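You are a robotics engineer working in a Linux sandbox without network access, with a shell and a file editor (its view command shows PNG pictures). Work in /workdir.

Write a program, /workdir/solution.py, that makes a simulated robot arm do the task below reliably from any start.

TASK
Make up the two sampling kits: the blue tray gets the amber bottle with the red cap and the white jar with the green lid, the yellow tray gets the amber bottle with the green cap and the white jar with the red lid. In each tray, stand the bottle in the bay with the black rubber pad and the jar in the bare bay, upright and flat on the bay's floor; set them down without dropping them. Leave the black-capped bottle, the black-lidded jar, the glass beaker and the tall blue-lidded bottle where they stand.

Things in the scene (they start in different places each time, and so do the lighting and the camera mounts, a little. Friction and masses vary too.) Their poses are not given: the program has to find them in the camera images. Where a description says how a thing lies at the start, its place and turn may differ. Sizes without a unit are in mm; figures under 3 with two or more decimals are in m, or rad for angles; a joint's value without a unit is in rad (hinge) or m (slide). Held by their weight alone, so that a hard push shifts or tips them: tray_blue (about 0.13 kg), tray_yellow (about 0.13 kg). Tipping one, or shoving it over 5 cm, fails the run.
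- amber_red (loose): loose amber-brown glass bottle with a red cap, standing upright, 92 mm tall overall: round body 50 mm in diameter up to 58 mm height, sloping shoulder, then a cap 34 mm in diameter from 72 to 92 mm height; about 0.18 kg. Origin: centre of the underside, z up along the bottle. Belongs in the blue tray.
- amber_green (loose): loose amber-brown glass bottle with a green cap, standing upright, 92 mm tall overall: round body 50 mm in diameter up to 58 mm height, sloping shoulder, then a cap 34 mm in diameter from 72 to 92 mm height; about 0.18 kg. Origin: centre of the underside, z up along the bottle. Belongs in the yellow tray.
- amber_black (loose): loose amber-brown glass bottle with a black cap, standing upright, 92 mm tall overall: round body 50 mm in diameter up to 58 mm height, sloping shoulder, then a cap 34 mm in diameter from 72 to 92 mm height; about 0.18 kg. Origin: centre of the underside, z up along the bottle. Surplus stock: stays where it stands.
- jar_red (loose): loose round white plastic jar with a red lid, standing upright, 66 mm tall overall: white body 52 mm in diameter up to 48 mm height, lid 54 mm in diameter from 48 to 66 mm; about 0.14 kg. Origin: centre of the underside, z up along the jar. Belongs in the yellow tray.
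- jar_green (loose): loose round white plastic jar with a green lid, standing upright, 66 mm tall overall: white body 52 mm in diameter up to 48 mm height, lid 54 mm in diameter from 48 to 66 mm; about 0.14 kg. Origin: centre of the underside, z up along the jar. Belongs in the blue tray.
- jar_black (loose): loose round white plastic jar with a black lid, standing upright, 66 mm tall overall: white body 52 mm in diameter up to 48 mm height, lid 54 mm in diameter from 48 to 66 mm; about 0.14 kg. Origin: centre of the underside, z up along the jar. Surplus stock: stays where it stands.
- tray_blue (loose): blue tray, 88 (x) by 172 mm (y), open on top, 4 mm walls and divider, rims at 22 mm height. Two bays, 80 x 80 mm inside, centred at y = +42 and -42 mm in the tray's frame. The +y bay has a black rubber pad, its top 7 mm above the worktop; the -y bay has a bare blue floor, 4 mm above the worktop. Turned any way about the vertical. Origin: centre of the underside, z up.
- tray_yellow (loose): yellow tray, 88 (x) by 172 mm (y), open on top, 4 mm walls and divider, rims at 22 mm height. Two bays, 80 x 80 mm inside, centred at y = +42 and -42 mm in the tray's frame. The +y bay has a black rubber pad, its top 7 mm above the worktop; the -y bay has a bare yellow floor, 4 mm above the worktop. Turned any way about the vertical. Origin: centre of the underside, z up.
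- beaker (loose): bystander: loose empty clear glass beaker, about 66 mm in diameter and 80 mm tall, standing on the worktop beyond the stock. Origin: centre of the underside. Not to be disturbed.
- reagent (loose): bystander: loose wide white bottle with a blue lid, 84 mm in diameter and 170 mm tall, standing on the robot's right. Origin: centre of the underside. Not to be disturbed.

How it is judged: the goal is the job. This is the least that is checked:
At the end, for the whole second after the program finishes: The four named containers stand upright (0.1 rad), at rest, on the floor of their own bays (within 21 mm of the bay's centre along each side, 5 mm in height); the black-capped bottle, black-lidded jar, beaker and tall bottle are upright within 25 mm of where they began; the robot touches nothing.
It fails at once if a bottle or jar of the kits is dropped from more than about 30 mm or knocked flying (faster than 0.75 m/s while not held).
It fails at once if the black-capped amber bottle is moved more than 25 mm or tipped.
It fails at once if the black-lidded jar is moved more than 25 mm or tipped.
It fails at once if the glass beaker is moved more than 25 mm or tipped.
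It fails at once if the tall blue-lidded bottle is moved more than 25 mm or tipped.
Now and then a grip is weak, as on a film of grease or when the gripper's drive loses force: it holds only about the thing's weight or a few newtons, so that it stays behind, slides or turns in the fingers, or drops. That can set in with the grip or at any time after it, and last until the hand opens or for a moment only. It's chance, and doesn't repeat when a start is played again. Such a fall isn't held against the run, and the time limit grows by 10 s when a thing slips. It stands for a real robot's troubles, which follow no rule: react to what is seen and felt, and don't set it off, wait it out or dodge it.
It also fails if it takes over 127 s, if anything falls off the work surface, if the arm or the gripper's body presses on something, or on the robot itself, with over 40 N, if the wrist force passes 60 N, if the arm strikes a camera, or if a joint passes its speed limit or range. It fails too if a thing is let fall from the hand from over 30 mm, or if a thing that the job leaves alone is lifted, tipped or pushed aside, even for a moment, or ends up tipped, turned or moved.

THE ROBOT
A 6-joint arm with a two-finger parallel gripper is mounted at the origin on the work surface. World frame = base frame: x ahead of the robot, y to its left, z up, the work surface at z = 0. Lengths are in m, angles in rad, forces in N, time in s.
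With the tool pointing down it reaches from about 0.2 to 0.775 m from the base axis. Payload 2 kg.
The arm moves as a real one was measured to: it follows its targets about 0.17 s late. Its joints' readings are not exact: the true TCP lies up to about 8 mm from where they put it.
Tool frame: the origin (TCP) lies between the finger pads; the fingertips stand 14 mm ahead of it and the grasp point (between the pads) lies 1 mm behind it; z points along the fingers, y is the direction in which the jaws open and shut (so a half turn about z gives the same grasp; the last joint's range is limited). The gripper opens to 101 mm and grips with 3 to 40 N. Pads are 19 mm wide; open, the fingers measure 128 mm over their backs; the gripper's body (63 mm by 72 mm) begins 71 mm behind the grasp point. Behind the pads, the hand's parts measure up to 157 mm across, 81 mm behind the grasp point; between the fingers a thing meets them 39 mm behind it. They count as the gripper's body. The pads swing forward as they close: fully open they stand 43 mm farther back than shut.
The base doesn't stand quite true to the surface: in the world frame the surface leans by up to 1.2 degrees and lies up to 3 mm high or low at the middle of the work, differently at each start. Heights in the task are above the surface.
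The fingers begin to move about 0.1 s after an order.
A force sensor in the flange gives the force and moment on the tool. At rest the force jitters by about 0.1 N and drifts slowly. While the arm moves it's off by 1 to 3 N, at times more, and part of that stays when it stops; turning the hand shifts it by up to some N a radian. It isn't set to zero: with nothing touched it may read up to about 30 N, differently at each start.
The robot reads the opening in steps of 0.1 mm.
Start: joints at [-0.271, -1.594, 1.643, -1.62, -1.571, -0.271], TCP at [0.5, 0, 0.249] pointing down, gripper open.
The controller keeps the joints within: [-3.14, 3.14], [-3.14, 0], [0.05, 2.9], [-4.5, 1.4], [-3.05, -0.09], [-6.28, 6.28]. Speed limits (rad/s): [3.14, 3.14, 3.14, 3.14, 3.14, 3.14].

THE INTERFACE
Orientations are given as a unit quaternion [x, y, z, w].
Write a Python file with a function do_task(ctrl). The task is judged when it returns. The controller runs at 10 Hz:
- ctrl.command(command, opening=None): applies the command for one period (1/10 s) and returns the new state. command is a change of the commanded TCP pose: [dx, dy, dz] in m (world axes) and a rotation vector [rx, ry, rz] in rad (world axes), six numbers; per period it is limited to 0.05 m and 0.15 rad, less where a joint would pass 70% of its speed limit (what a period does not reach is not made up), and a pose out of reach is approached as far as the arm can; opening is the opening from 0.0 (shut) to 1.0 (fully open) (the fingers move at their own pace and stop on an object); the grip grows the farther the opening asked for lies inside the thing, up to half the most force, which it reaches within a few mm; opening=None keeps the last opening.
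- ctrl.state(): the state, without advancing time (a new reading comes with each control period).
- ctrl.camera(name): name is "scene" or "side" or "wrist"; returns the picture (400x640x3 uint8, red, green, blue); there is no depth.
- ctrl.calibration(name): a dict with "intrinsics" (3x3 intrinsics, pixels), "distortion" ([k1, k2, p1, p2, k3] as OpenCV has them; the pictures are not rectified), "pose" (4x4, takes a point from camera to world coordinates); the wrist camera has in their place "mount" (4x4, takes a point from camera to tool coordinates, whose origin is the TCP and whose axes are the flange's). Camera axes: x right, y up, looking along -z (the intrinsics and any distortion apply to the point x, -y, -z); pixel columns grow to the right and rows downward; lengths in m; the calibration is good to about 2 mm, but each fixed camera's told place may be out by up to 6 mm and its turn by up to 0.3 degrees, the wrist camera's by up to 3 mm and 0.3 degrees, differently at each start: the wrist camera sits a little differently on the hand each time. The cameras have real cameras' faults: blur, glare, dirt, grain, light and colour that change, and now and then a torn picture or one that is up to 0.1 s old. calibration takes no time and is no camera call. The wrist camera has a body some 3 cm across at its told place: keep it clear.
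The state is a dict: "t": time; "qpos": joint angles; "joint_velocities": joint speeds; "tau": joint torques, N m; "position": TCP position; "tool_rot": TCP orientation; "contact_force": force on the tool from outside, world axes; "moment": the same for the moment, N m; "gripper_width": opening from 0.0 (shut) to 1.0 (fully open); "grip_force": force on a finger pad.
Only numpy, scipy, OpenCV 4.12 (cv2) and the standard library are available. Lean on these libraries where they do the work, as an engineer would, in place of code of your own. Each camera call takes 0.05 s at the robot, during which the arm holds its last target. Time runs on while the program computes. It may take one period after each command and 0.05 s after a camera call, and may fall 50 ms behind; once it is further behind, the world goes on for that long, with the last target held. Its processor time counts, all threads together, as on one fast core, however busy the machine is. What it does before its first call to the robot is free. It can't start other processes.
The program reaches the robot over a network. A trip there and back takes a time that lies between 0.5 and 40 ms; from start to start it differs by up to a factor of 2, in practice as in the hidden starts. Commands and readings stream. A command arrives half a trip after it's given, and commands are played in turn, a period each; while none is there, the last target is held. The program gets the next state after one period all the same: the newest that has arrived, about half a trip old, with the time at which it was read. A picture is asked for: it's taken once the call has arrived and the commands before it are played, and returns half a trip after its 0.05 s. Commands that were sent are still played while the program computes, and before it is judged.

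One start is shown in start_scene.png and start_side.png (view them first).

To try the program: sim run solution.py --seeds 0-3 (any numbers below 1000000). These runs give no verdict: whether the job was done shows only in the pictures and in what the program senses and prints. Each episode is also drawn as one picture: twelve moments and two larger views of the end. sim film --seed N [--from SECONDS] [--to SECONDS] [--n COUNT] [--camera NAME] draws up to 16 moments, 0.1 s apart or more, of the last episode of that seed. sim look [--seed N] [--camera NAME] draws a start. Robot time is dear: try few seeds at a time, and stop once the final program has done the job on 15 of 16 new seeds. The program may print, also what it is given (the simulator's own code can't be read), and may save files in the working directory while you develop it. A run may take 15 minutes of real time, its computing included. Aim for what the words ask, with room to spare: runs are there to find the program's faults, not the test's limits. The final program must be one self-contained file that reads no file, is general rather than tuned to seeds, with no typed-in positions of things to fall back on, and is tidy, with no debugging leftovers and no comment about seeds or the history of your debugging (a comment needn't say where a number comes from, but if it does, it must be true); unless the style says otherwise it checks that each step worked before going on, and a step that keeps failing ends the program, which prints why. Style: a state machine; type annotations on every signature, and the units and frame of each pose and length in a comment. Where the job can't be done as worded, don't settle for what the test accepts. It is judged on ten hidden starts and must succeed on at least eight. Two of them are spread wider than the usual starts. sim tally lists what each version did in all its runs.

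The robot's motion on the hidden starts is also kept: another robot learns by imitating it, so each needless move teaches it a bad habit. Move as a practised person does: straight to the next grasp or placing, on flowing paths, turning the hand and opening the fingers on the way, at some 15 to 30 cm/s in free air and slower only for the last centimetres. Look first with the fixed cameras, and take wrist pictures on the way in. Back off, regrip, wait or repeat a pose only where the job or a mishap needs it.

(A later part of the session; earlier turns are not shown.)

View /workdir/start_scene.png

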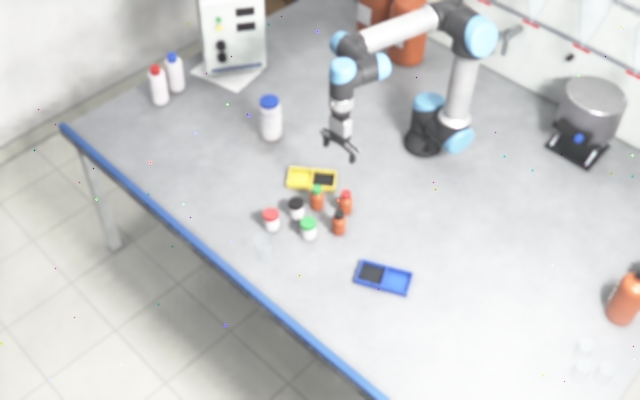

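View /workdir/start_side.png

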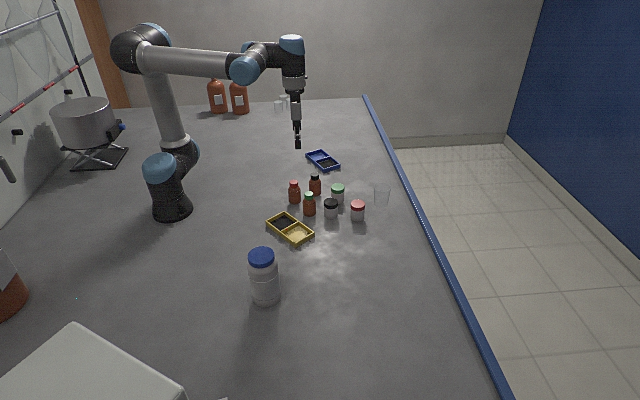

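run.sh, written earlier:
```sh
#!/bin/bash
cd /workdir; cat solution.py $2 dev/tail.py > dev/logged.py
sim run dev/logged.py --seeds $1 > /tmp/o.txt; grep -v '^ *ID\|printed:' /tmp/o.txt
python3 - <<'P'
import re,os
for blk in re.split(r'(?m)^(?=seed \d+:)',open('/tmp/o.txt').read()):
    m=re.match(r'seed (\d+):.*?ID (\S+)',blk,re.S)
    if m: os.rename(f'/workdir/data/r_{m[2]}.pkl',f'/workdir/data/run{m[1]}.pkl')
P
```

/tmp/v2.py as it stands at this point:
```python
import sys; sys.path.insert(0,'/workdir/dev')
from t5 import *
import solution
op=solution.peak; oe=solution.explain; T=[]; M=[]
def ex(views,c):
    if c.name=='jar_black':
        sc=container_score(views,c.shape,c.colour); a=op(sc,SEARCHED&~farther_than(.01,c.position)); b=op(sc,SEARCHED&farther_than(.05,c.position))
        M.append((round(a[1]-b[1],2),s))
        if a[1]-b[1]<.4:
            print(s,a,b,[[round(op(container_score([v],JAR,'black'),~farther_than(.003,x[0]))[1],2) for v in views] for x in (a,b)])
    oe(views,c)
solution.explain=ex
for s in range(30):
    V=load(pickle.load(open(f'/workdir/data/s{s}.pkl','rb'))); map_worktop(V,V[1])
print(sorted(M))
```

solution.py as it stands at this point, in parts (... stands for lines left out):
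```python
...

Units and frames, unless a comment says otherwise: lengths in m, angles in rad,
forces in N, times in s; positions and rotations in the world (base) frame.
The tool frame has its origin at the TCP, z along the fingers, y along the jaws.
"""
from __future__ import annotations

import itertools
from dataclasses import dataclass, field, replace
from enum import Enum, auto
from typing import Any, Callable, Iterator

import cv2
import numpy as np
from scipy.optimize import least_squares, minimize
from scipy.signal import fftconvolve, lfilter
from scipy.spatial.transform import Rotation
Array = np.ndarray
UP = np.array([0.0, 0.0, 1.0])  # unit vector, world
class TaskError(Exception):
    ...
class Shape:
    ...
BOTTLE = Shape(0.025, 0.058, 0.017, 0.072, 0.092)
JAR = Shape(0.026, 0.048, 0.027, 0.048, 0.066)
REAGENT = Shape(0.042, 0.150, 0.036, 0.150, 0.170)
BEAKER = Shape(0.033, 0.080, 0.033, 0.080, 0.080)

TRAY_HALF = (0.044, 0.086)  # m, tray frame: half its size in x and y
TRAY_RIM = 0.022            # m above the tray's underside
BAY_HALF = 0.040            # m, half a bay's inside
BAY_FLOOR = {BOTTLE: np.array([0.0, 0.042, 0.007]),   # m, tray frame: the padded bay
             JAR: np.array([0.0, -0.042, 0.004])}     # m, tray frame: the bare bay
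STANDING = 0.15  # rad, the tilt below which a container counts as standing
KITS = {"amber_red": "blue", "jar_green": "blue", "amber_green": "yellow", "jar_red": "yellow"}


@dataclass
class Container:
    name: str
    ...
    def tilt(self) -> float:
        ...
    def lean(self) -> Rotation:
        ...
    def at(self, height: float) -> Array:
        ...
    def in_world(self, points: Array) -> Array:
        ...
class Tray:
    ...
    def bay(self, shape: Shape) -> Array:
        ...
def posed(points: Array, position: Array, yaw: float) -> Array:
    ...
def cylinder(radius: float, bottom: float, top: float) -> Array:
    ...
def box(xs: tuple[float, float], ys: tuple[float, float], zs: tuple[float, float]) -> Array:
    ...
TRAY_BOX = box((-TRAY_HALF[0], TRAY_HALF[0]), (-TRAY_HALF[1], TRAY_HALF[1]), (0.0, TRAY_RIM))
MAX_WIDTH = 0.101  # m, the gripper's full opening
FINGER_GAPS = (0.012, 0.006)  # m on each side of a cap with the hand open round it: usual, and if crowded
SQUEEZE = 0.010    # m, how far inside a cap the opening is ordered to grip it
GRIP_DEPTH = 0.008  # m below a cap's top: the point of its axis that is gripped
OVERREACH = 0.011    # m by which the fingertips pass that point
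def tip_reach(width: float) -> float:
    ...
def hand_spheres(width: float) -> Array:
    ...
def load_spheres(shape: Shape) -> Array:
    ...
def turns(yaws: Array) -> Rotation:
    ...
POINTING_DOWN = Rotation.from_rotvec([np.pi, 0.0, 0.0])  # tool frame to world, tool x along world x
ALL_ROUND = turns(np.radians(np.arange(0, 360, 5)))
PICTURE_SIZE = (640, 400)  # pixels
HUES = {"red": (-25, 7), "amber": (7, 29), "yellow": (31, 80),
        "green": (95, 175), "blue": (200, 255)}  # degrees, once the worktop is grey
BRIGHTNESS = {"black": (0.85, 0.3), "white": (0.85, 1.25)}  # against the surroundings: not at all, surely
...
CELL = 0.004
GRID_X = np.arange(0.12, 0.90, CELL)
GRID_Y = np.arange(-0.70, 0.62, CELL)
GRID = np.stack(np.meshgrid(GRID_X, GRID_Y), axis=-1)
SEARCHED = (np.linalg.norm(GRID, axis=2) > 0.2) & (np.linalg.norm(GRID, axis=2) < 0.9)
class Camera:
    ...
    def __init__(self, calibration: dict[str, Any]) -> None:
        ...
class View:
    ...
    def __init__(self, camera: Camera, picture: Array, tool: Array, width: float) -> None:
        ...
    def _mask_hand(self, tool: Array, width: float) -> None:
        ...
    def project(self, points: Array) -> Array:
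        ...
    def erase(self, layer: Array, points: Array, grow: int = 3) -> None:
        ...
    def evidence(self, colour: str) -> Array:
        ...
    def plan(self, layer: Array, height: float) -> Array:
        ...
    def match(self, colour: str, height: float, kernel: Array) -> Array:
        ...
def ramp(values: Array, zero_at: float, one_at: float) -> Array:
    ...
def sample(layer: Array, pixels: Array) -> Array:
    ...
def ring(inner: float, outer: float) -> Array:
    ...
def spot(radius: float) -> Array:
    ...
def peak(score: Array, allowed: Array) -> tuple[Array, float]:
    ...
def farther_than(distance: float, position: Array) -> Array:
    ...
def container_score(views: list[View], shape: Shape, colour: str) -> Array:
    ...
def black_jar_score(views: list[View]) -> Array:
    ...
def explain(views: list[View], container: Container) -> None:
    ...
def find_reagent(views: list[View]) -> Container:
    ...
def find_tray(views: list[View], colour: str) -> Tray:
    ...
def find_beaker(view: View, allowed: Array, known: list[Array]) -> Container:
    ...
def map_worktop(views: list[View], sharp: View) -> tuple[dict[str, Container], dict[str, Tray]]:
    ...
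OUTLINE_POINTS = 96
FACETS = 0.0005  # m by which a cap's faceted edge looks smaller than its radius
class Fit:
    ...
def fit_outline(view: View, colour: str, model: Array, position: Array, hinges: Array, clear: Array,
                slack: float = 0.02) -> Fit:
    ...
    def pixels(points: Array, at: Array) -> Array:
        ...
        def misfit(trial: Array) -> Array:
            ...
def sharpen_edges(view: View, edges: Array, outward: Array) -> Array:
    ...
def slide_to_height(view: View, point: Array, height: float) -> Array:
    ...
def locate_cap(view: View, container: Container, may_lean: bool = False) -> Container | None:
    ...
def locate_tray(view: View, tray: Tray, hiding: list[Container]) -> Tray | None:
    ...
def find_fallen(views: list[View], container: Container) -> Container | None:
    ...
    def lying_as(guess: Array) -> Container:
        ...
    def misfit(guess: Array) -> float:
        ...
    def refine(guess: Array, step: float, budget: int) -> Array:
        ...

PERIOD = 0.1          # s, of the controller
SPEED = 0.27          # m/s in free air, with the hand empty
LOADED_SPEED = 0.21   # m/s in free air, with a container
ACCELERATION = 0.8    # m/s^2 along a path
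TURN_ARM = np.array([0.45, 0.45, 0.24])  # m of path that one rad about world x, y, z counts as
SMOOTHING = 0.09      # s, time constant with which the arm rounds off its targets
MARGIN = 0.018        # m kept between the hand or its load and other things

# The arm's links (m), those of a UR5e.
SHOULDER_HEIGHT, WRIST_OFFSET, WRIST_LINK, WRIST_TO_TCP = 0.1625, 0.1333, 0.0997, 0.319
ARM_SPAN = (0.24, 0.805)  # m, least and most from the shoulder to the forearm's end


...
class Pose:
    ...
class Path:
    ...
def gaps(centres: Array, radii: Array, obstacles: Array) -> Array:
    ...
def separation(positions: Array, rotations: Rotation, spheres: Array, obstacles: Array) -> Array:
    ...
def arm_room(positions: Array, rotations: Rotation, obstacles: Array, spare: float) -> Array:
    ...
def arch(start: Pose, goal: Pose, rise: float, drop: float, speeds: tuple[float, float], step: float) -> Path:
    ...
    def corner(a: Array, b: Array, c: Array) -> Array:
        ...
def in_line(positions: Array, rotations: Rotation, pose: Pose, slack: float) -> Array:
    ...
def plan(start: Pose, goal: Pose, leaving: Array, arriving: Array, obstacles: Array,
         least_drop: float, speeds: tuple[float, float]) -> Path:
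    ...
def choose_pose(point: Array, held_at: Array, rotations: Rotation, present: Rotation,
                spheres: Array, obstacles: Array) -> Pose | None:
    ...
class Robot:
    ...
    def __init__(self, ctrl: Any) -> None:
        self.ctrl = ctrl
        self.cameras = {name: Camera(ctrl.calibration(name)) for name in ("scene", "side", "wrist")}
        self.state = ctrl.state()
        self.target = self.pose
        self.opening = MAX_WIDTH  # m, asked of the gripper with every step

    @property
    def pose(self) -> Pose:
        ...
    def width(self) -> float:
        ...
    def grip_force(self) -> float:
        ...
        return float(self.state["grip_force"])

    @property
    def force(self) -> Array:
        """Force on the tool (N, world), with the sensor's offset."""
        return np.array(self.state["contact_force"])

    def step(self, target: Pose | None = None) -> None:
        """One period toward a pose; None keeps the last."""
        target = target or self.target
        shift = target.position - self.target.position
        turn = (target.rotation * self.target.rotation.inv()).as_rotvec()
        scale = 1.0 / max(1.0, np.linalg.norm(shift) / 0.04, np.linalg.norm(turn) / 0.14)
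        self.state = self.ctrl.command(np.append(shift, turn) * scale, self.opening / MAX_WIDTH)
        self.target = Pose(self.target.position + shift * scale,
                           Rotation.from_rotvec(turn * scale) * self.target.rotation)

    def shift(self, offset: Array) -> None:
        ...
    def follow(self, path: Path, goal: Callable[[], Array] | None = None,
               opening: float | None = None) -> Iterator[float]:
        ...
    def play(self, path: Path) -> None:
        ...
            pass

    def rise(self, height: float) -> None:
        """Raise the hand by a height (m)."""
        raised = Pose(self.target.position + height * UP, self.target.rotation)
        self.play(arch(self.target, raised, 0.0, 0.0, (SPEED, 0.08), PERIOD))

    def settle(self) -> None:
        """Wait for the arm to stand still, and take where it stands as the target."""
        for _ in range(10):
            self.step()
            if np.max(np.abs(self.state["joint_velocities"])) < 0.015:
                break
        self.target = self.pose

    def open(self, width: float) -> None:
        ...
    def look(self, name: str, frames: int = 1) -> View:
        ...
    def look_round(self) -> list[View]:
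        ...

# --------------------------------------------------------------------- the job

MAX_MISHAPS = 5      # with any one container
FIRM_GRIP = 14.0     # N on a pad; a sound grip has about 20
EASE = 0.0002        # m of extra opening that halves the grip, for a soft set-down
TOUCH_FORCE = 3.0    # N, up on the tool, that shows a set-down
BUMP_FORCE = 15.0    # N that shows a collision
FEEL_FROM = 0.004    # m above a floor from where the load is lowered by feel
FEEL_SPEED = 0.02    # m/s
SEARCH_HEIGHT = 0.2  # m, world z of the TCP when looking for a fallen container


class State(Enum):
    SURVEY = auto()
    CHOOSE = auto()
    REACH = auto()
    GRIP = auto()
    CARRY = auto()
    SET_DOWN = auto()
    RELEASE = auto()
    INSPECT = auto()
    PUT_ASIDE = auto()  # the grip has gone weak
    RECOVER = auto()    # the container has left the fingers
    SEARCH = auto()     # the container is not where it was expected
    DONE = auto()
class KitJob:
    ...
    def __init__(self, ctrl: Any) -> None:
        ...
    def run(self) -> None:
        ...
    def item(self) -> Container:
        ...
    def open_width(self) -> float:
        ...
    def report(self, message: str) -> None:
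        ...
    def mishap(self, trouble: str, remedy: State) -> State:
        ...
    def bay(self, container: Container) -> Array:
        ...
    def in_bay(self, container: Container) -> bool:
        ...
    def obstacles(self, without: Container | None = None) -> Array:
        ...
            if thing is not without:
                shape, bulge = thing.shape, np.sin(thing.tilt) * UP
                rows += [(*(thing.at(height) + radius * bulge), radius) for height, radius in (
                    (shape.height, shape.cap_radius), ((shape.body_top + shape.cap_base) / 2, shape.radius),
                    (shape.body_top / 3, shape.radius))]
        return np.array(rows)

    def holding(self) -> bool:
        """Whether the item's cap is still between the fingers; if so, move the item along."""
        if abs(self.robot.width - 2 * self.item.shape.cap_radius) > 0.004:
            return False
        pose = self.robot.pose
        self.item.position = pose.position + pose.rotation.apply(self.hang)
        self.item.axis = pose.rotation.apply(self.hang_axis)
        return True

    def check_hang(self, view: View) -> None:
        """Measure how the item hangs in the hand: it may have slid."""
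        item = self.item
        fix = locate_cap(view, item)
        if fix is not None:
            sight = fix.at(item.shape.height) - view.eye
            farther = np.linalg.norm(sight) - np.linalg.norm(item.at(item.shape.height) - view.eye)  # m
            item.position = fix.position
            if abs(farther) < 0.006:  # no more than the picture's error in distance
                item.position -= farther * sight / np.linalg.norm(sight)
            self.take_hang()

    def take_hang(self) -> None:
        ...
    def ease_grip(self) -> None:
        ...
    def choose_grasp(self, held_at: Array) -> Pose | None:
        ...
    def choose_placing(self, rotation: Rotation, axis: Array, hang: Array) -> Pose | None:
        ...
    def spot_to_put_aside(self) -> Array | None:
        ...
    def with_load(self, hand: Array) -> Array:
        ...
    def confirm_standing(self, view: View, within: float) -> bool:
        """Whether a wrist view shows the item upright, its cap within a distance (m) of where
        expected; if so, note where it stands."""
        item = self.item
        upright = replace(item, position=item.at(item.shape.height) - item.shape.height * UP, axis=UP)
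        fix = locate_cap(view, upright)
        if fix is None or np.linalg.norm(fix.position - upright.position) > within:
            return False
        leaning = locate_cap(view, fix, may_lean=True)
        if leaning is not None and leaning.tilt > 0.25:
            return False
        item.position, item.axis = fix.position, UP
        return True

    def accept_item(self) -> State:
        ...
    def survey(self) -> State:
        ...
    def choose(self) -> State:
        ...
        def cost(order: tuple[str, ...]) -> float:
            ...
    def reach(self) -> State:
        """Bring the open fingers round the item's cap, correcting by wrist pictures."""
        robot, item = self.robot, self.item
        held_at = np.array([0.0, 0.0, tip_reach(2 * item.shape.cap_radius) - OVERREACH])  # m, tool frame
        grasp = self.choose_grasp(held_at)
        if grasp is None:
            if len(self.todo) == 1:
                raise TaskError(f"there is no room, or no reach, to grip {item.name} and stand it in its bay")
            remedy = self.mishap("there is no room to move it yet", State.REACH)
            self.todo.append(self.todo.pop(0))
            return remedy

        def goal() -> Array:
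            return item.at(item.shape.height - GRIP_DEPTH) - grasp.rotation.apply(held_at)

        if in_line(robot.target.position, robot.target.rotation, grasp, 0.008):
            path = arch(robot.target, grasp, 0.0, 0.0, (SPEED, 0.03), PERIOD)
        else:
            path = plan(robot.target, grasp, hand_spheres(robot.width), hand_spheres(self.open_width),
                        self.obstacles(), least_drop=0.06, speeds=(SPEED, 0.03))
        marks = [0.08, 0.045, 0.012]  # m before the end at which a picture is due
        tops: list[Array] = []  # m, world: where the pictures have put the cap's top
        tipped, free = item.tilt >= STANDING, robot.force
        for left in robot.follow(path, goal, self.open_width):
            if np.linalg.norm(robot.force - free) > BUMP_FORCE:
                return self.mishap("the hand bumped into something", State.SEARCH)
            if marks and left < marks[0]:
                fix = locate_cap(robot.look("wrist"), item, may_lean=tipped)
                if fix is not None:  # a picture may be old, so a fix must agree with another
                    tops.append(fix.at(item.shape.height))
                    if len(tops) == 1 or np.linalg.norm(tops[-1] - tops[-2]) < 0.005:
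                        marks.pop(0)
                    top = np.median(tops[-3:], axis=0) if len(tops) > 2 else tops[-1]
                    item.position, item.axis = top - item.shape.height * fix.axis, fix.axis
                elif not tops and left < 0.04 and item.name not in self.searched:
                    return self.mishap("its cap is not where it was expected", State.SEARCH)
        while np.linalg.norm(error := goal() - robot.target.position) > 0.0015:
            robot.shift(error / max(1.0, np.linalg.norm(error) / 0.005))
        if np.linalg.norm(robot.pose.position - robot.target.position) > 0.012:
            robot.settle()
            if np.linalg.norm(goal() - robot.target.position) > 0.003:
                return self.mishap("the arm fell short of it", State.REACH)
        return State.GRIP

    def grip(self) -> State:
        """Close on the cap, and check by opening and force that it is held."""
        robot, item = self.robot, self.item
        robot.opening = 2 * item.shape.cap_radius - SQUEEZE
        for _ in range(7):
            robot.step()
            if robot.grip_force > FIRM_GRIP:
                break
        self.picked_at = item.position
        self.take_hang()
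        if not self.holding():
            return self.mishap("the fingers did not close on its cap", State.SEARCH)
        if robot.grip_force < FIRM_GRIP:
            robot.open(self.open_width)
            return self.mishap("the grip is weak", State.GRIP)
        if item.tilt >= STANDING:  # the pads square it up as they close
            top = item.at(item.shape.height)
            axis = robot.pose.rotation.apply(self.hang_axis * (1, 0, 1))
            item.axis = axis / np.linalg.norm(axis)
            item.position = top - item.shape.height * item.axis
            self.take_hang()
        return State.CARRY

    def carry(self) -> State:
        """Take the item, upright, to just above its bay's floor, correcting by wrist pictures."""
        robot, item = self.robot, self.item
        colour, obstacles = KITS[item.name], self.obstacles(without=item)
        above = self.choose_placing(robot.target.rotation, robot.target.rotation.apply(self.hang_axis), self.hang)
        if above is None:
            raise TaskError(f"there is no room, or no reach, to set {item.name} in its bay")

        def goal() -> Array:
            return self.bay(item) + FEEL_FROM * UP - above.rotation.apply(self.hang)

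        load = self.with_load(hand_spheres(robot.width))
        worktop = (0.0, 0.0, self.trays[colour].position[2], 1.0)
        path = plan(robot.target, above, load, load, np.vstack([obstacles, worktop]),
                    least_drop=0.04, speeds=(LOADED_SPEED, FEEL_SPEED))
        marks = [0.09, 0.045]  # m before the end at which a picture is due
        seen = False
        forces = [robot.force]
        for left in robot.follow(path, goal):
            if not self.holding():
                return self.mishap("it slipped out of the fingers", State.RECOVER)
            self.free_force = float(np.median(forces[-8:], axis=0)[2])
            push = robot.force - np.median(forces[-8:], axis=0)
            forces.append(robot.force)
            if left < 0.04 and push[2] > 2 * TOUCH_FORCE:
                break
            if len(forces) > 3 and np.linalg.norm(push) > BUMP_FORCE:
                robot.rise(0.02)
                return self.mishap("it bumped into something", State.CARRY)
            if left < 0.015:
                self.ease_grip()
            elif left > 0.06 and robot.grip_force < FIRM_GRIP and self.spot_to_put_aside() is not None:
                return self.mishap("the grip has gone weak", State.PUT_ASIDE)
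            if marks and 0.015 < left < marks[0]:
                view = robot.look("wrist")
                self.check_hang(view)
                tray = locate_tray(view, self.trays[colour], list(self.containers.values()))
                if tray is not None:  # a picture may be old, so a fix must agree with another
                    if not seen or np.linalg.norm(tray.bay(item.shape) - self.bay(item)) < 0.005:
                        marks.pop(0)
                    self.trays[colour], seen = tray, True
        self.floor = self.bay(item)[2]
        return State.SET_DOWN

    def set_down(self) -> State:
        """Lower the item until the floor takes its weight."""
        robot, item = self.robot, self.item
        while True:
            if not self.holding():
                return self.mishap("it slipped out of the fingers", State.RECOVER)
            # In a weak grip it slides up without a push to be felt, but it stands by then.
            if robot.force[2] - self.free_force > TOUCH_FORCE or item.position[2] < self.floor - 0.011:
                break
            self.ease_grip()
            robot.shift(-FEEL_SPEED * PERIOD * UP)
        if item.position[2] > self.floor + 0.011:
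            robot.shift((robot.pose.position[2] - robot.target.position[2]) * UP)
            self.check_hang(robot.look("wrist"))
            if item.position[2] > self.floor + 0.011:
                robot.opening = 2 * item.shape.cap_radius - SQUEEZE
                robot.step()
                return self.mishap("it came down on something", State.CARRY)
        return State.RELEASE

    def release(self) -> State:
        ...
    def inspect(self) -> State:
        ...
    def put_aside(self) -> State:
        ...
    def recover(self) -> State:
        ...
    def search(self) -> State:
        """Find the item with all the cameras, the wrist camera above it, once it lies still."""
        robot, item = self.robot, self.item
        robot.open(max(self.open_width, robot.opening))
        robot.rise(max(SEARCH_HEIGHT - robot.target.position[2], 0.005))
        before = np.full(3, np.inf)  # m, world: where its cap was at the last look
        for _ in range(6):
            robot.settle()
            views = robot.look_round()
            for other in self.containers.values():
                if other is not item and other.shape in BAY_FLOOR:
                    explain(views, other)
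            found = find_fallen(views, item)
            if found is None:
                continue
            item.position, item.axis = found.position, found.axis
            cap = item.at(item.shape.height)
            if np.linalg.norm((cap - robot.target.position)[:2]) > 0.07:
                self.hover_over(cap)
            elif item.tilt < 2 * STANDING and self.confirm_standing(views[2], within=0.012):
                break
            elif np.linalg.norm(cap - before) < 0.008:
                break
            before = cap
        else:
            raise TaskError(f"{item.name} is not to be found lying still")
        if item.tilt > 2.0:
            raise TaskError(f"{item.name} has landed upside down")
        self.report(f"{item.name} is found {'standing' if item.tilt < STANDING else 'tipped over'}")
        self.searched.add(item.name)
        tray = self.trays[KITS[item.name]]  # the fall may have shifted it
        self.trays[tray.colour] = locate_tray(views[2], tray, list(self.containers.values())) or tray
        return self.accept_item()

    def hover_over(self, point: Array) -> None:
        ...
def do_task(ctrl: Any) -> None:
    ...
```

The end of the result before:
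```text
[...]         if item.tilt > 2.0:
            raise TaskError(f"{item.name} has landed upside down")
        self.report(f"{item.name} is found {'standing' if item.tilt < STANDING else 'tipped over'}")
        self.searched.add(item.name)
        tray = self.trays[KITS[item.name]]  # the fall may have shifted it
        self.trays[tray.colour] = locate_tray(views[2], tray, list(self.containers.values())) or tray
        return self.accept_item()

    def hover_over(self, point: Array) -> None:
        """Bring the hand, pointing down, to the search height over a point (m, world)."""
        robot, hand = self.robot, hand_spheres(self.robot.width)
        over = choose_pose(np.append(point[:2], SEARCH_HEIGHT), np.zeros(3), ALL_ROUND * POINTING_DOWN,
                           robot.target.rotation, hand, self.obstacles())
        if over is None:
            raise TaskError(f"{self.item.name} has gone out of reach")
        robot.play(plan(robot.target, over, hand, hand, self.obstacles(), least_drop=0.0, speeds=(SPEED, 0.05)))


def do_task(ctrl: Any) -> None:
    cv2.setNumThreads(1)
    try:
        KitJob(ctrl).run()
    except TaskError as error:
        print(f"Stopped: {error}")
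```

```bash
cd /workdir; python3 - <<'E'
s=open('solution.py').read()
def rep(a,b):
    global s
    assert s.count(a)==1,(s.count(a),a)
    s=s.replace(a,b)
def between(a,b,new):
    global s
    assert s.count(a)==1,a
    i=s.index(a); j=s.index(b,i); s=s[:i]+new+s[j:]
rep("import itertools\n","import itertools\nfrom collections import deque\n")
rep("STANDING = 0.15  # rad, the tilt below which a container counts as standing","STANDING = 0.25  # rad, a seen tilt below which a container stands; one propped on a rim leans more")
rep("leaning.tilt > 0.25","leaning.tilt >= STANDING")
rep('''# m, asked of the gripper with every step
''','''# m, asked of the gripper with every step
        self.recent_forces: deque[Array] = deque([self.force], maxlen=8)  # N, world, before this period
''')
rep('''    def step(self, target''','''    @property
    def usual_force(self) -> Array:
        """What the force (N, world) has read of late; the sensor's offset wanders."""
        return np.median(self.recent_forces, axis=0)

    @property
    def bumped(self) -> bool:
        return bool(np.linalg.norm(self.force - self.usual_force) > BUMP_FORCE)

    def step(self, target''')
rep("        self.state = self.ctrl.command(","        self.recent_forces.append(self.force)\n        self.state = self.ctrl.command(")
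rep("BUMP_FORCE = 15.0    # N that shows a collision\n","")
rep("MARGIN = 0.018 ","BUMP_FORCE = 15.0     # N that shows a collision\nMARGIN = 0.018 ")
rep('''    def settle(self)''','''    def back_off(self) -> None:
        """Take back what the arm has not yet done, and lift the hand a little."""
        self.step(Pose(self.pose.position + 0.005 * UP, self.pose.rotation))
        self.rise(0.015)

    def settle(self)''')
rep("        tipped, free = item.tilt >= STANDING, robot.force\n","        tipped = item.tilt >= STANDING\n")
rep("            if np.linalg.norm(robot.force - free) > BUMP_FORCE:\n","            if robot.bumped:\n                robot.back_off()\n")
rep("        forces = [robot.force]\n","")
between("            self.free_force = float(np.median",'''                return self.mishap("it bumped''','''            self.free_force = float(robot.usual_force[2])
            if left < 0.04 and robot.force[2] - self.free_force > 2 * TOUCH_FORCE:
                break
            if robot.bumped:
                robot.back_off()
''')
rep('''            self.take_hang()
        return State.CARRY
''','''            self.take_hang()
        return State.CARRY
''')
rep("self.floor - 0.011:","self.floor - 0.013:")
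rep("else 0.04\n","else 0.05  # m\n")
rep('''            elif item.tilt < 2 * STANDING and self.confirm_standing(views[2], within=0.012):''','''            elif item.tilt < 1.5 * STANDING and self.confirm_standing(views[2], within=0.012):''')
rep('''        self.report(f"{item.name} is found''','''        if item.tilt < STANDING:
            item.position, item.axis = item.at(item.shape.height) - item.shape.height * UP, UP
        self.report(f"{item.name} is found''')
s=s.replace("self.holding()","self.track_load()").replace("def holding(","def track_load(")
rep('"""Whether the item\'s cap is still between the fingers; if so, move the item along."""','"""Move the item along with the hand; False if its cap is no longer between the fingers."""')
open('solution.py','w').write(s)
E
cat > dev/weak.py <<'E'

# fault injection: a weak grip part-way through each first carry
import random as _r
_follow=Robot.follow; _N=[0]
def _f(self,path,goal=None,opening=None):
    at=None
    if _STATE[0]=='carry':
        _N[0]+=1
        rng=_r.Random(int(self.cameras['scene'].pose[0,3]*1e5)+_N[0])
        if _JOB[0].mishaps[_JOB[0].item.name]==0: at=int(rng.choice([0,0,.15,.25,.35])*len(path.positions))
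    for i,x in enumerate(_follow(self,path,goal,opening)):
        if i==at:
            self.opening=self.width+.0005
            print('INJECT',round(self.state['t'],1),_JOB[0].item.name,np.round(_JOB[0].item.position-_JOB[0].picked_at,3))
        yield x
Robot.follow=_f
E
python3 -c "import solution" && dev/run.sh 23-24 dev/weak.py; dev/run.sh 25-28 dev/drop.py
```

```text
seed 23: ran (32.32 s, 0.64 s of it while the program computed)
  peaks (forces smoothed over 0.04 s; joint_speed as a share of its limit): {'wrist_N': 15.51, 'joint_speed': 0.28}
    INJECT 3.1 jar_red [ 0.  0. -0.]
      3.3 s  jar_red: the grip has gone weak
      8.4 s  jar_red stands in the yellow tray
    INJECT 11.7 amber_green [-0.007  0.017  0.04 ]
     14.2 s  amber_green stands in the yellow tray
    INJECT 17.4 amber_red [0. 0. 0.]
     17.6 s  amber_red: the grip has gone weak
     22.1 s  amber_red stands in the blue tray
    INJECT 24.8 jar_green [0. 0. 0.]
     25.0 s  jar_green: the grip has gone weak
     29.5 s  jar_green stands in the blue tray
     30.9 s  both kits are made up
seed 24: ran (37.54 s, 0.64 s of it while the program computed)
  peaks (forces smoothed over 0.04 s; joint_speed as a share of its limit): {'wrist_N': 51.12, 'joint_speed': 0.21}
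    INJECT 3.0 jar_green [ 0.  0. -0.]
      3.2 s  jar_green: the grip has gone weak
      8.8 s  jar_green stands in the blue tray
    INJECT 10.9 amber_green [0. 0. 0.]
     11.1 s  amber_green: the grip has gone weak
     16.2 s  amber_green: it came down on something
     20.6 s  amber_green stands in the yellow tray
    INJECT 24.1 jar_red [-0.003  0.003  0.052]
     26.4 s  jar_red stands in the yellow tray
    INJECT 29.3 amber_red [ 0.  0. -0.]
     29.5 s  amber_red: the grip has gone weak
     34.7 s  amber_red stands in the blue tray
     36.1 s  both kits are made up
seed 23 drawn, picture: /workdir/pics/film_63_23.png
seed 24 drawn, picture: /workdir/pics/film_63_24.png
2 run
seed 25: ran (64.73 s, 2.73 s of it while the program computed)
  peaks (forces smoothed over 0.04 s; joint_speed as a share of its limit): {'wrist_N': 23.08, 'joint_speed': 0.27}
    INJECT 3.9083 amber_red [ 0.548 -0.202  0.055]
      4.4 s  amber_red: it slipped out of the fingers
      8.1 s  amber_red is found tipped over
     17.0 s  amber_red stands in the blue tray
     21.1 s  jar_red: it slipped out of the fingers
     27.2 s  jar_red stands in the yellow tray
    INJECT 30.8083 jar_green [ 0.605 -0.024  0.04 ]
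     31.2 s  jar_green: it slipped out of the fingers
     35.1 s  jar_green is found tipped over
     45.3 s  jar_green: it does not stand as it was set down
     47.8 s  jar_green is found tipped over
     51.4 s  jar_green: the fingers did not close on its cap
     53.4 s  jar_green is found standing
     53.4 s  jar_green stands in the blue tray
     60.0 s  amber_green: it came down on something
     61.7 s  amber_green stands in the yellow tray
     63.1 s  both kits are made up
seed 26: stopped at 20.84 s: the force at the wrist passed 60 N (20.84 s, 2.27 s of it while the program computed)
  peaks (forces smoothed over 0.04 s; joint_speed as a share of its limit): {'wrist_N': 60.08, 'joint_speed': 0.32}
    INJECT 4.25 amber_green [ 0.523 -0.182  0.091]
      4.7 s  amber_green: it slipped out of the fingers
      8.2 s  amber_green is found tipped over
     11.1 s  amber_green: the fingers did not close on its cap
     13.8 s  amber_green is found tipped over
     16.1 s  amber_green: the fingers did not close on its cap
     18.6 s  amber_green is found tipped over
     20.8 s  amber_green: the fingers did not close on its cap
seed 27: ran (37.44 s, 2.51 s of it while the program computed)
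  peaks (forces smoothed over 0.04 s; joint_speed as a share of its limit): {'wrist_N': 9.28, 'joint_speed': 0.34}
    INJECT 4.1167 amber_green [ 0.623 -0.076  0.116]
      4.5 s  amber_green: it slipped out of the fingers
      8.2 s  amber_green is found tipped over
     16.6 s  amber_green stands in the yellow tray
    INJECT 20.5083 jar_green [0.555 0.034 0.051]
     20.9 s  jar_green: it slipped out of the fingers
     24.9 s  jar_green is found tipped over
     34.0 s  jar_green: it does not stand as it was set down
    Stopped: there is no clear way to the next grasp or placing
seed 28: ran (37.23 s, 1.86 s of it while the program computed)
  peaks (forces smoothed over 0.04 s; joint_speed as a share of its limit): {'wrist_N': 23.24, 'joint_speed': 0.23}
      3.4 s  jar_green: the grip has gone weak
      8.5 s  jar_green stands in the blue tray
    INJECT 12.5167 jar_red [0.673 0.071 0.051]
     12.9 s  jar_red: it slipped out of the fingers
     16.6 s  jar_red is found standing
     21.8 s  jar_red stands in the yellow tray
    INJECT 25.0667 amber_green [0.502 0.188 0.054]
     25.5 s  amber_green: it slipped out of the fingers
     29.1 s  amber_green is found tipped over
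     29.1 s  amber_green: there is no room to move it yet
     35.8 s  amber_red stands in the blue tray
    Stopped: there is no room, or no reach, to grip amber_green and stand it in its bay
seed 25 drawn, picture: /workdir/pics/film_67_25.png
seed 26 drawn, picture: /workdir/pics/film_67_26.png
seed 27 drawn, picture: /workdir/pics/film_67_27.png
seed 28 drawn, picture: /workdir/pics/film_67_28.png
4 run
```

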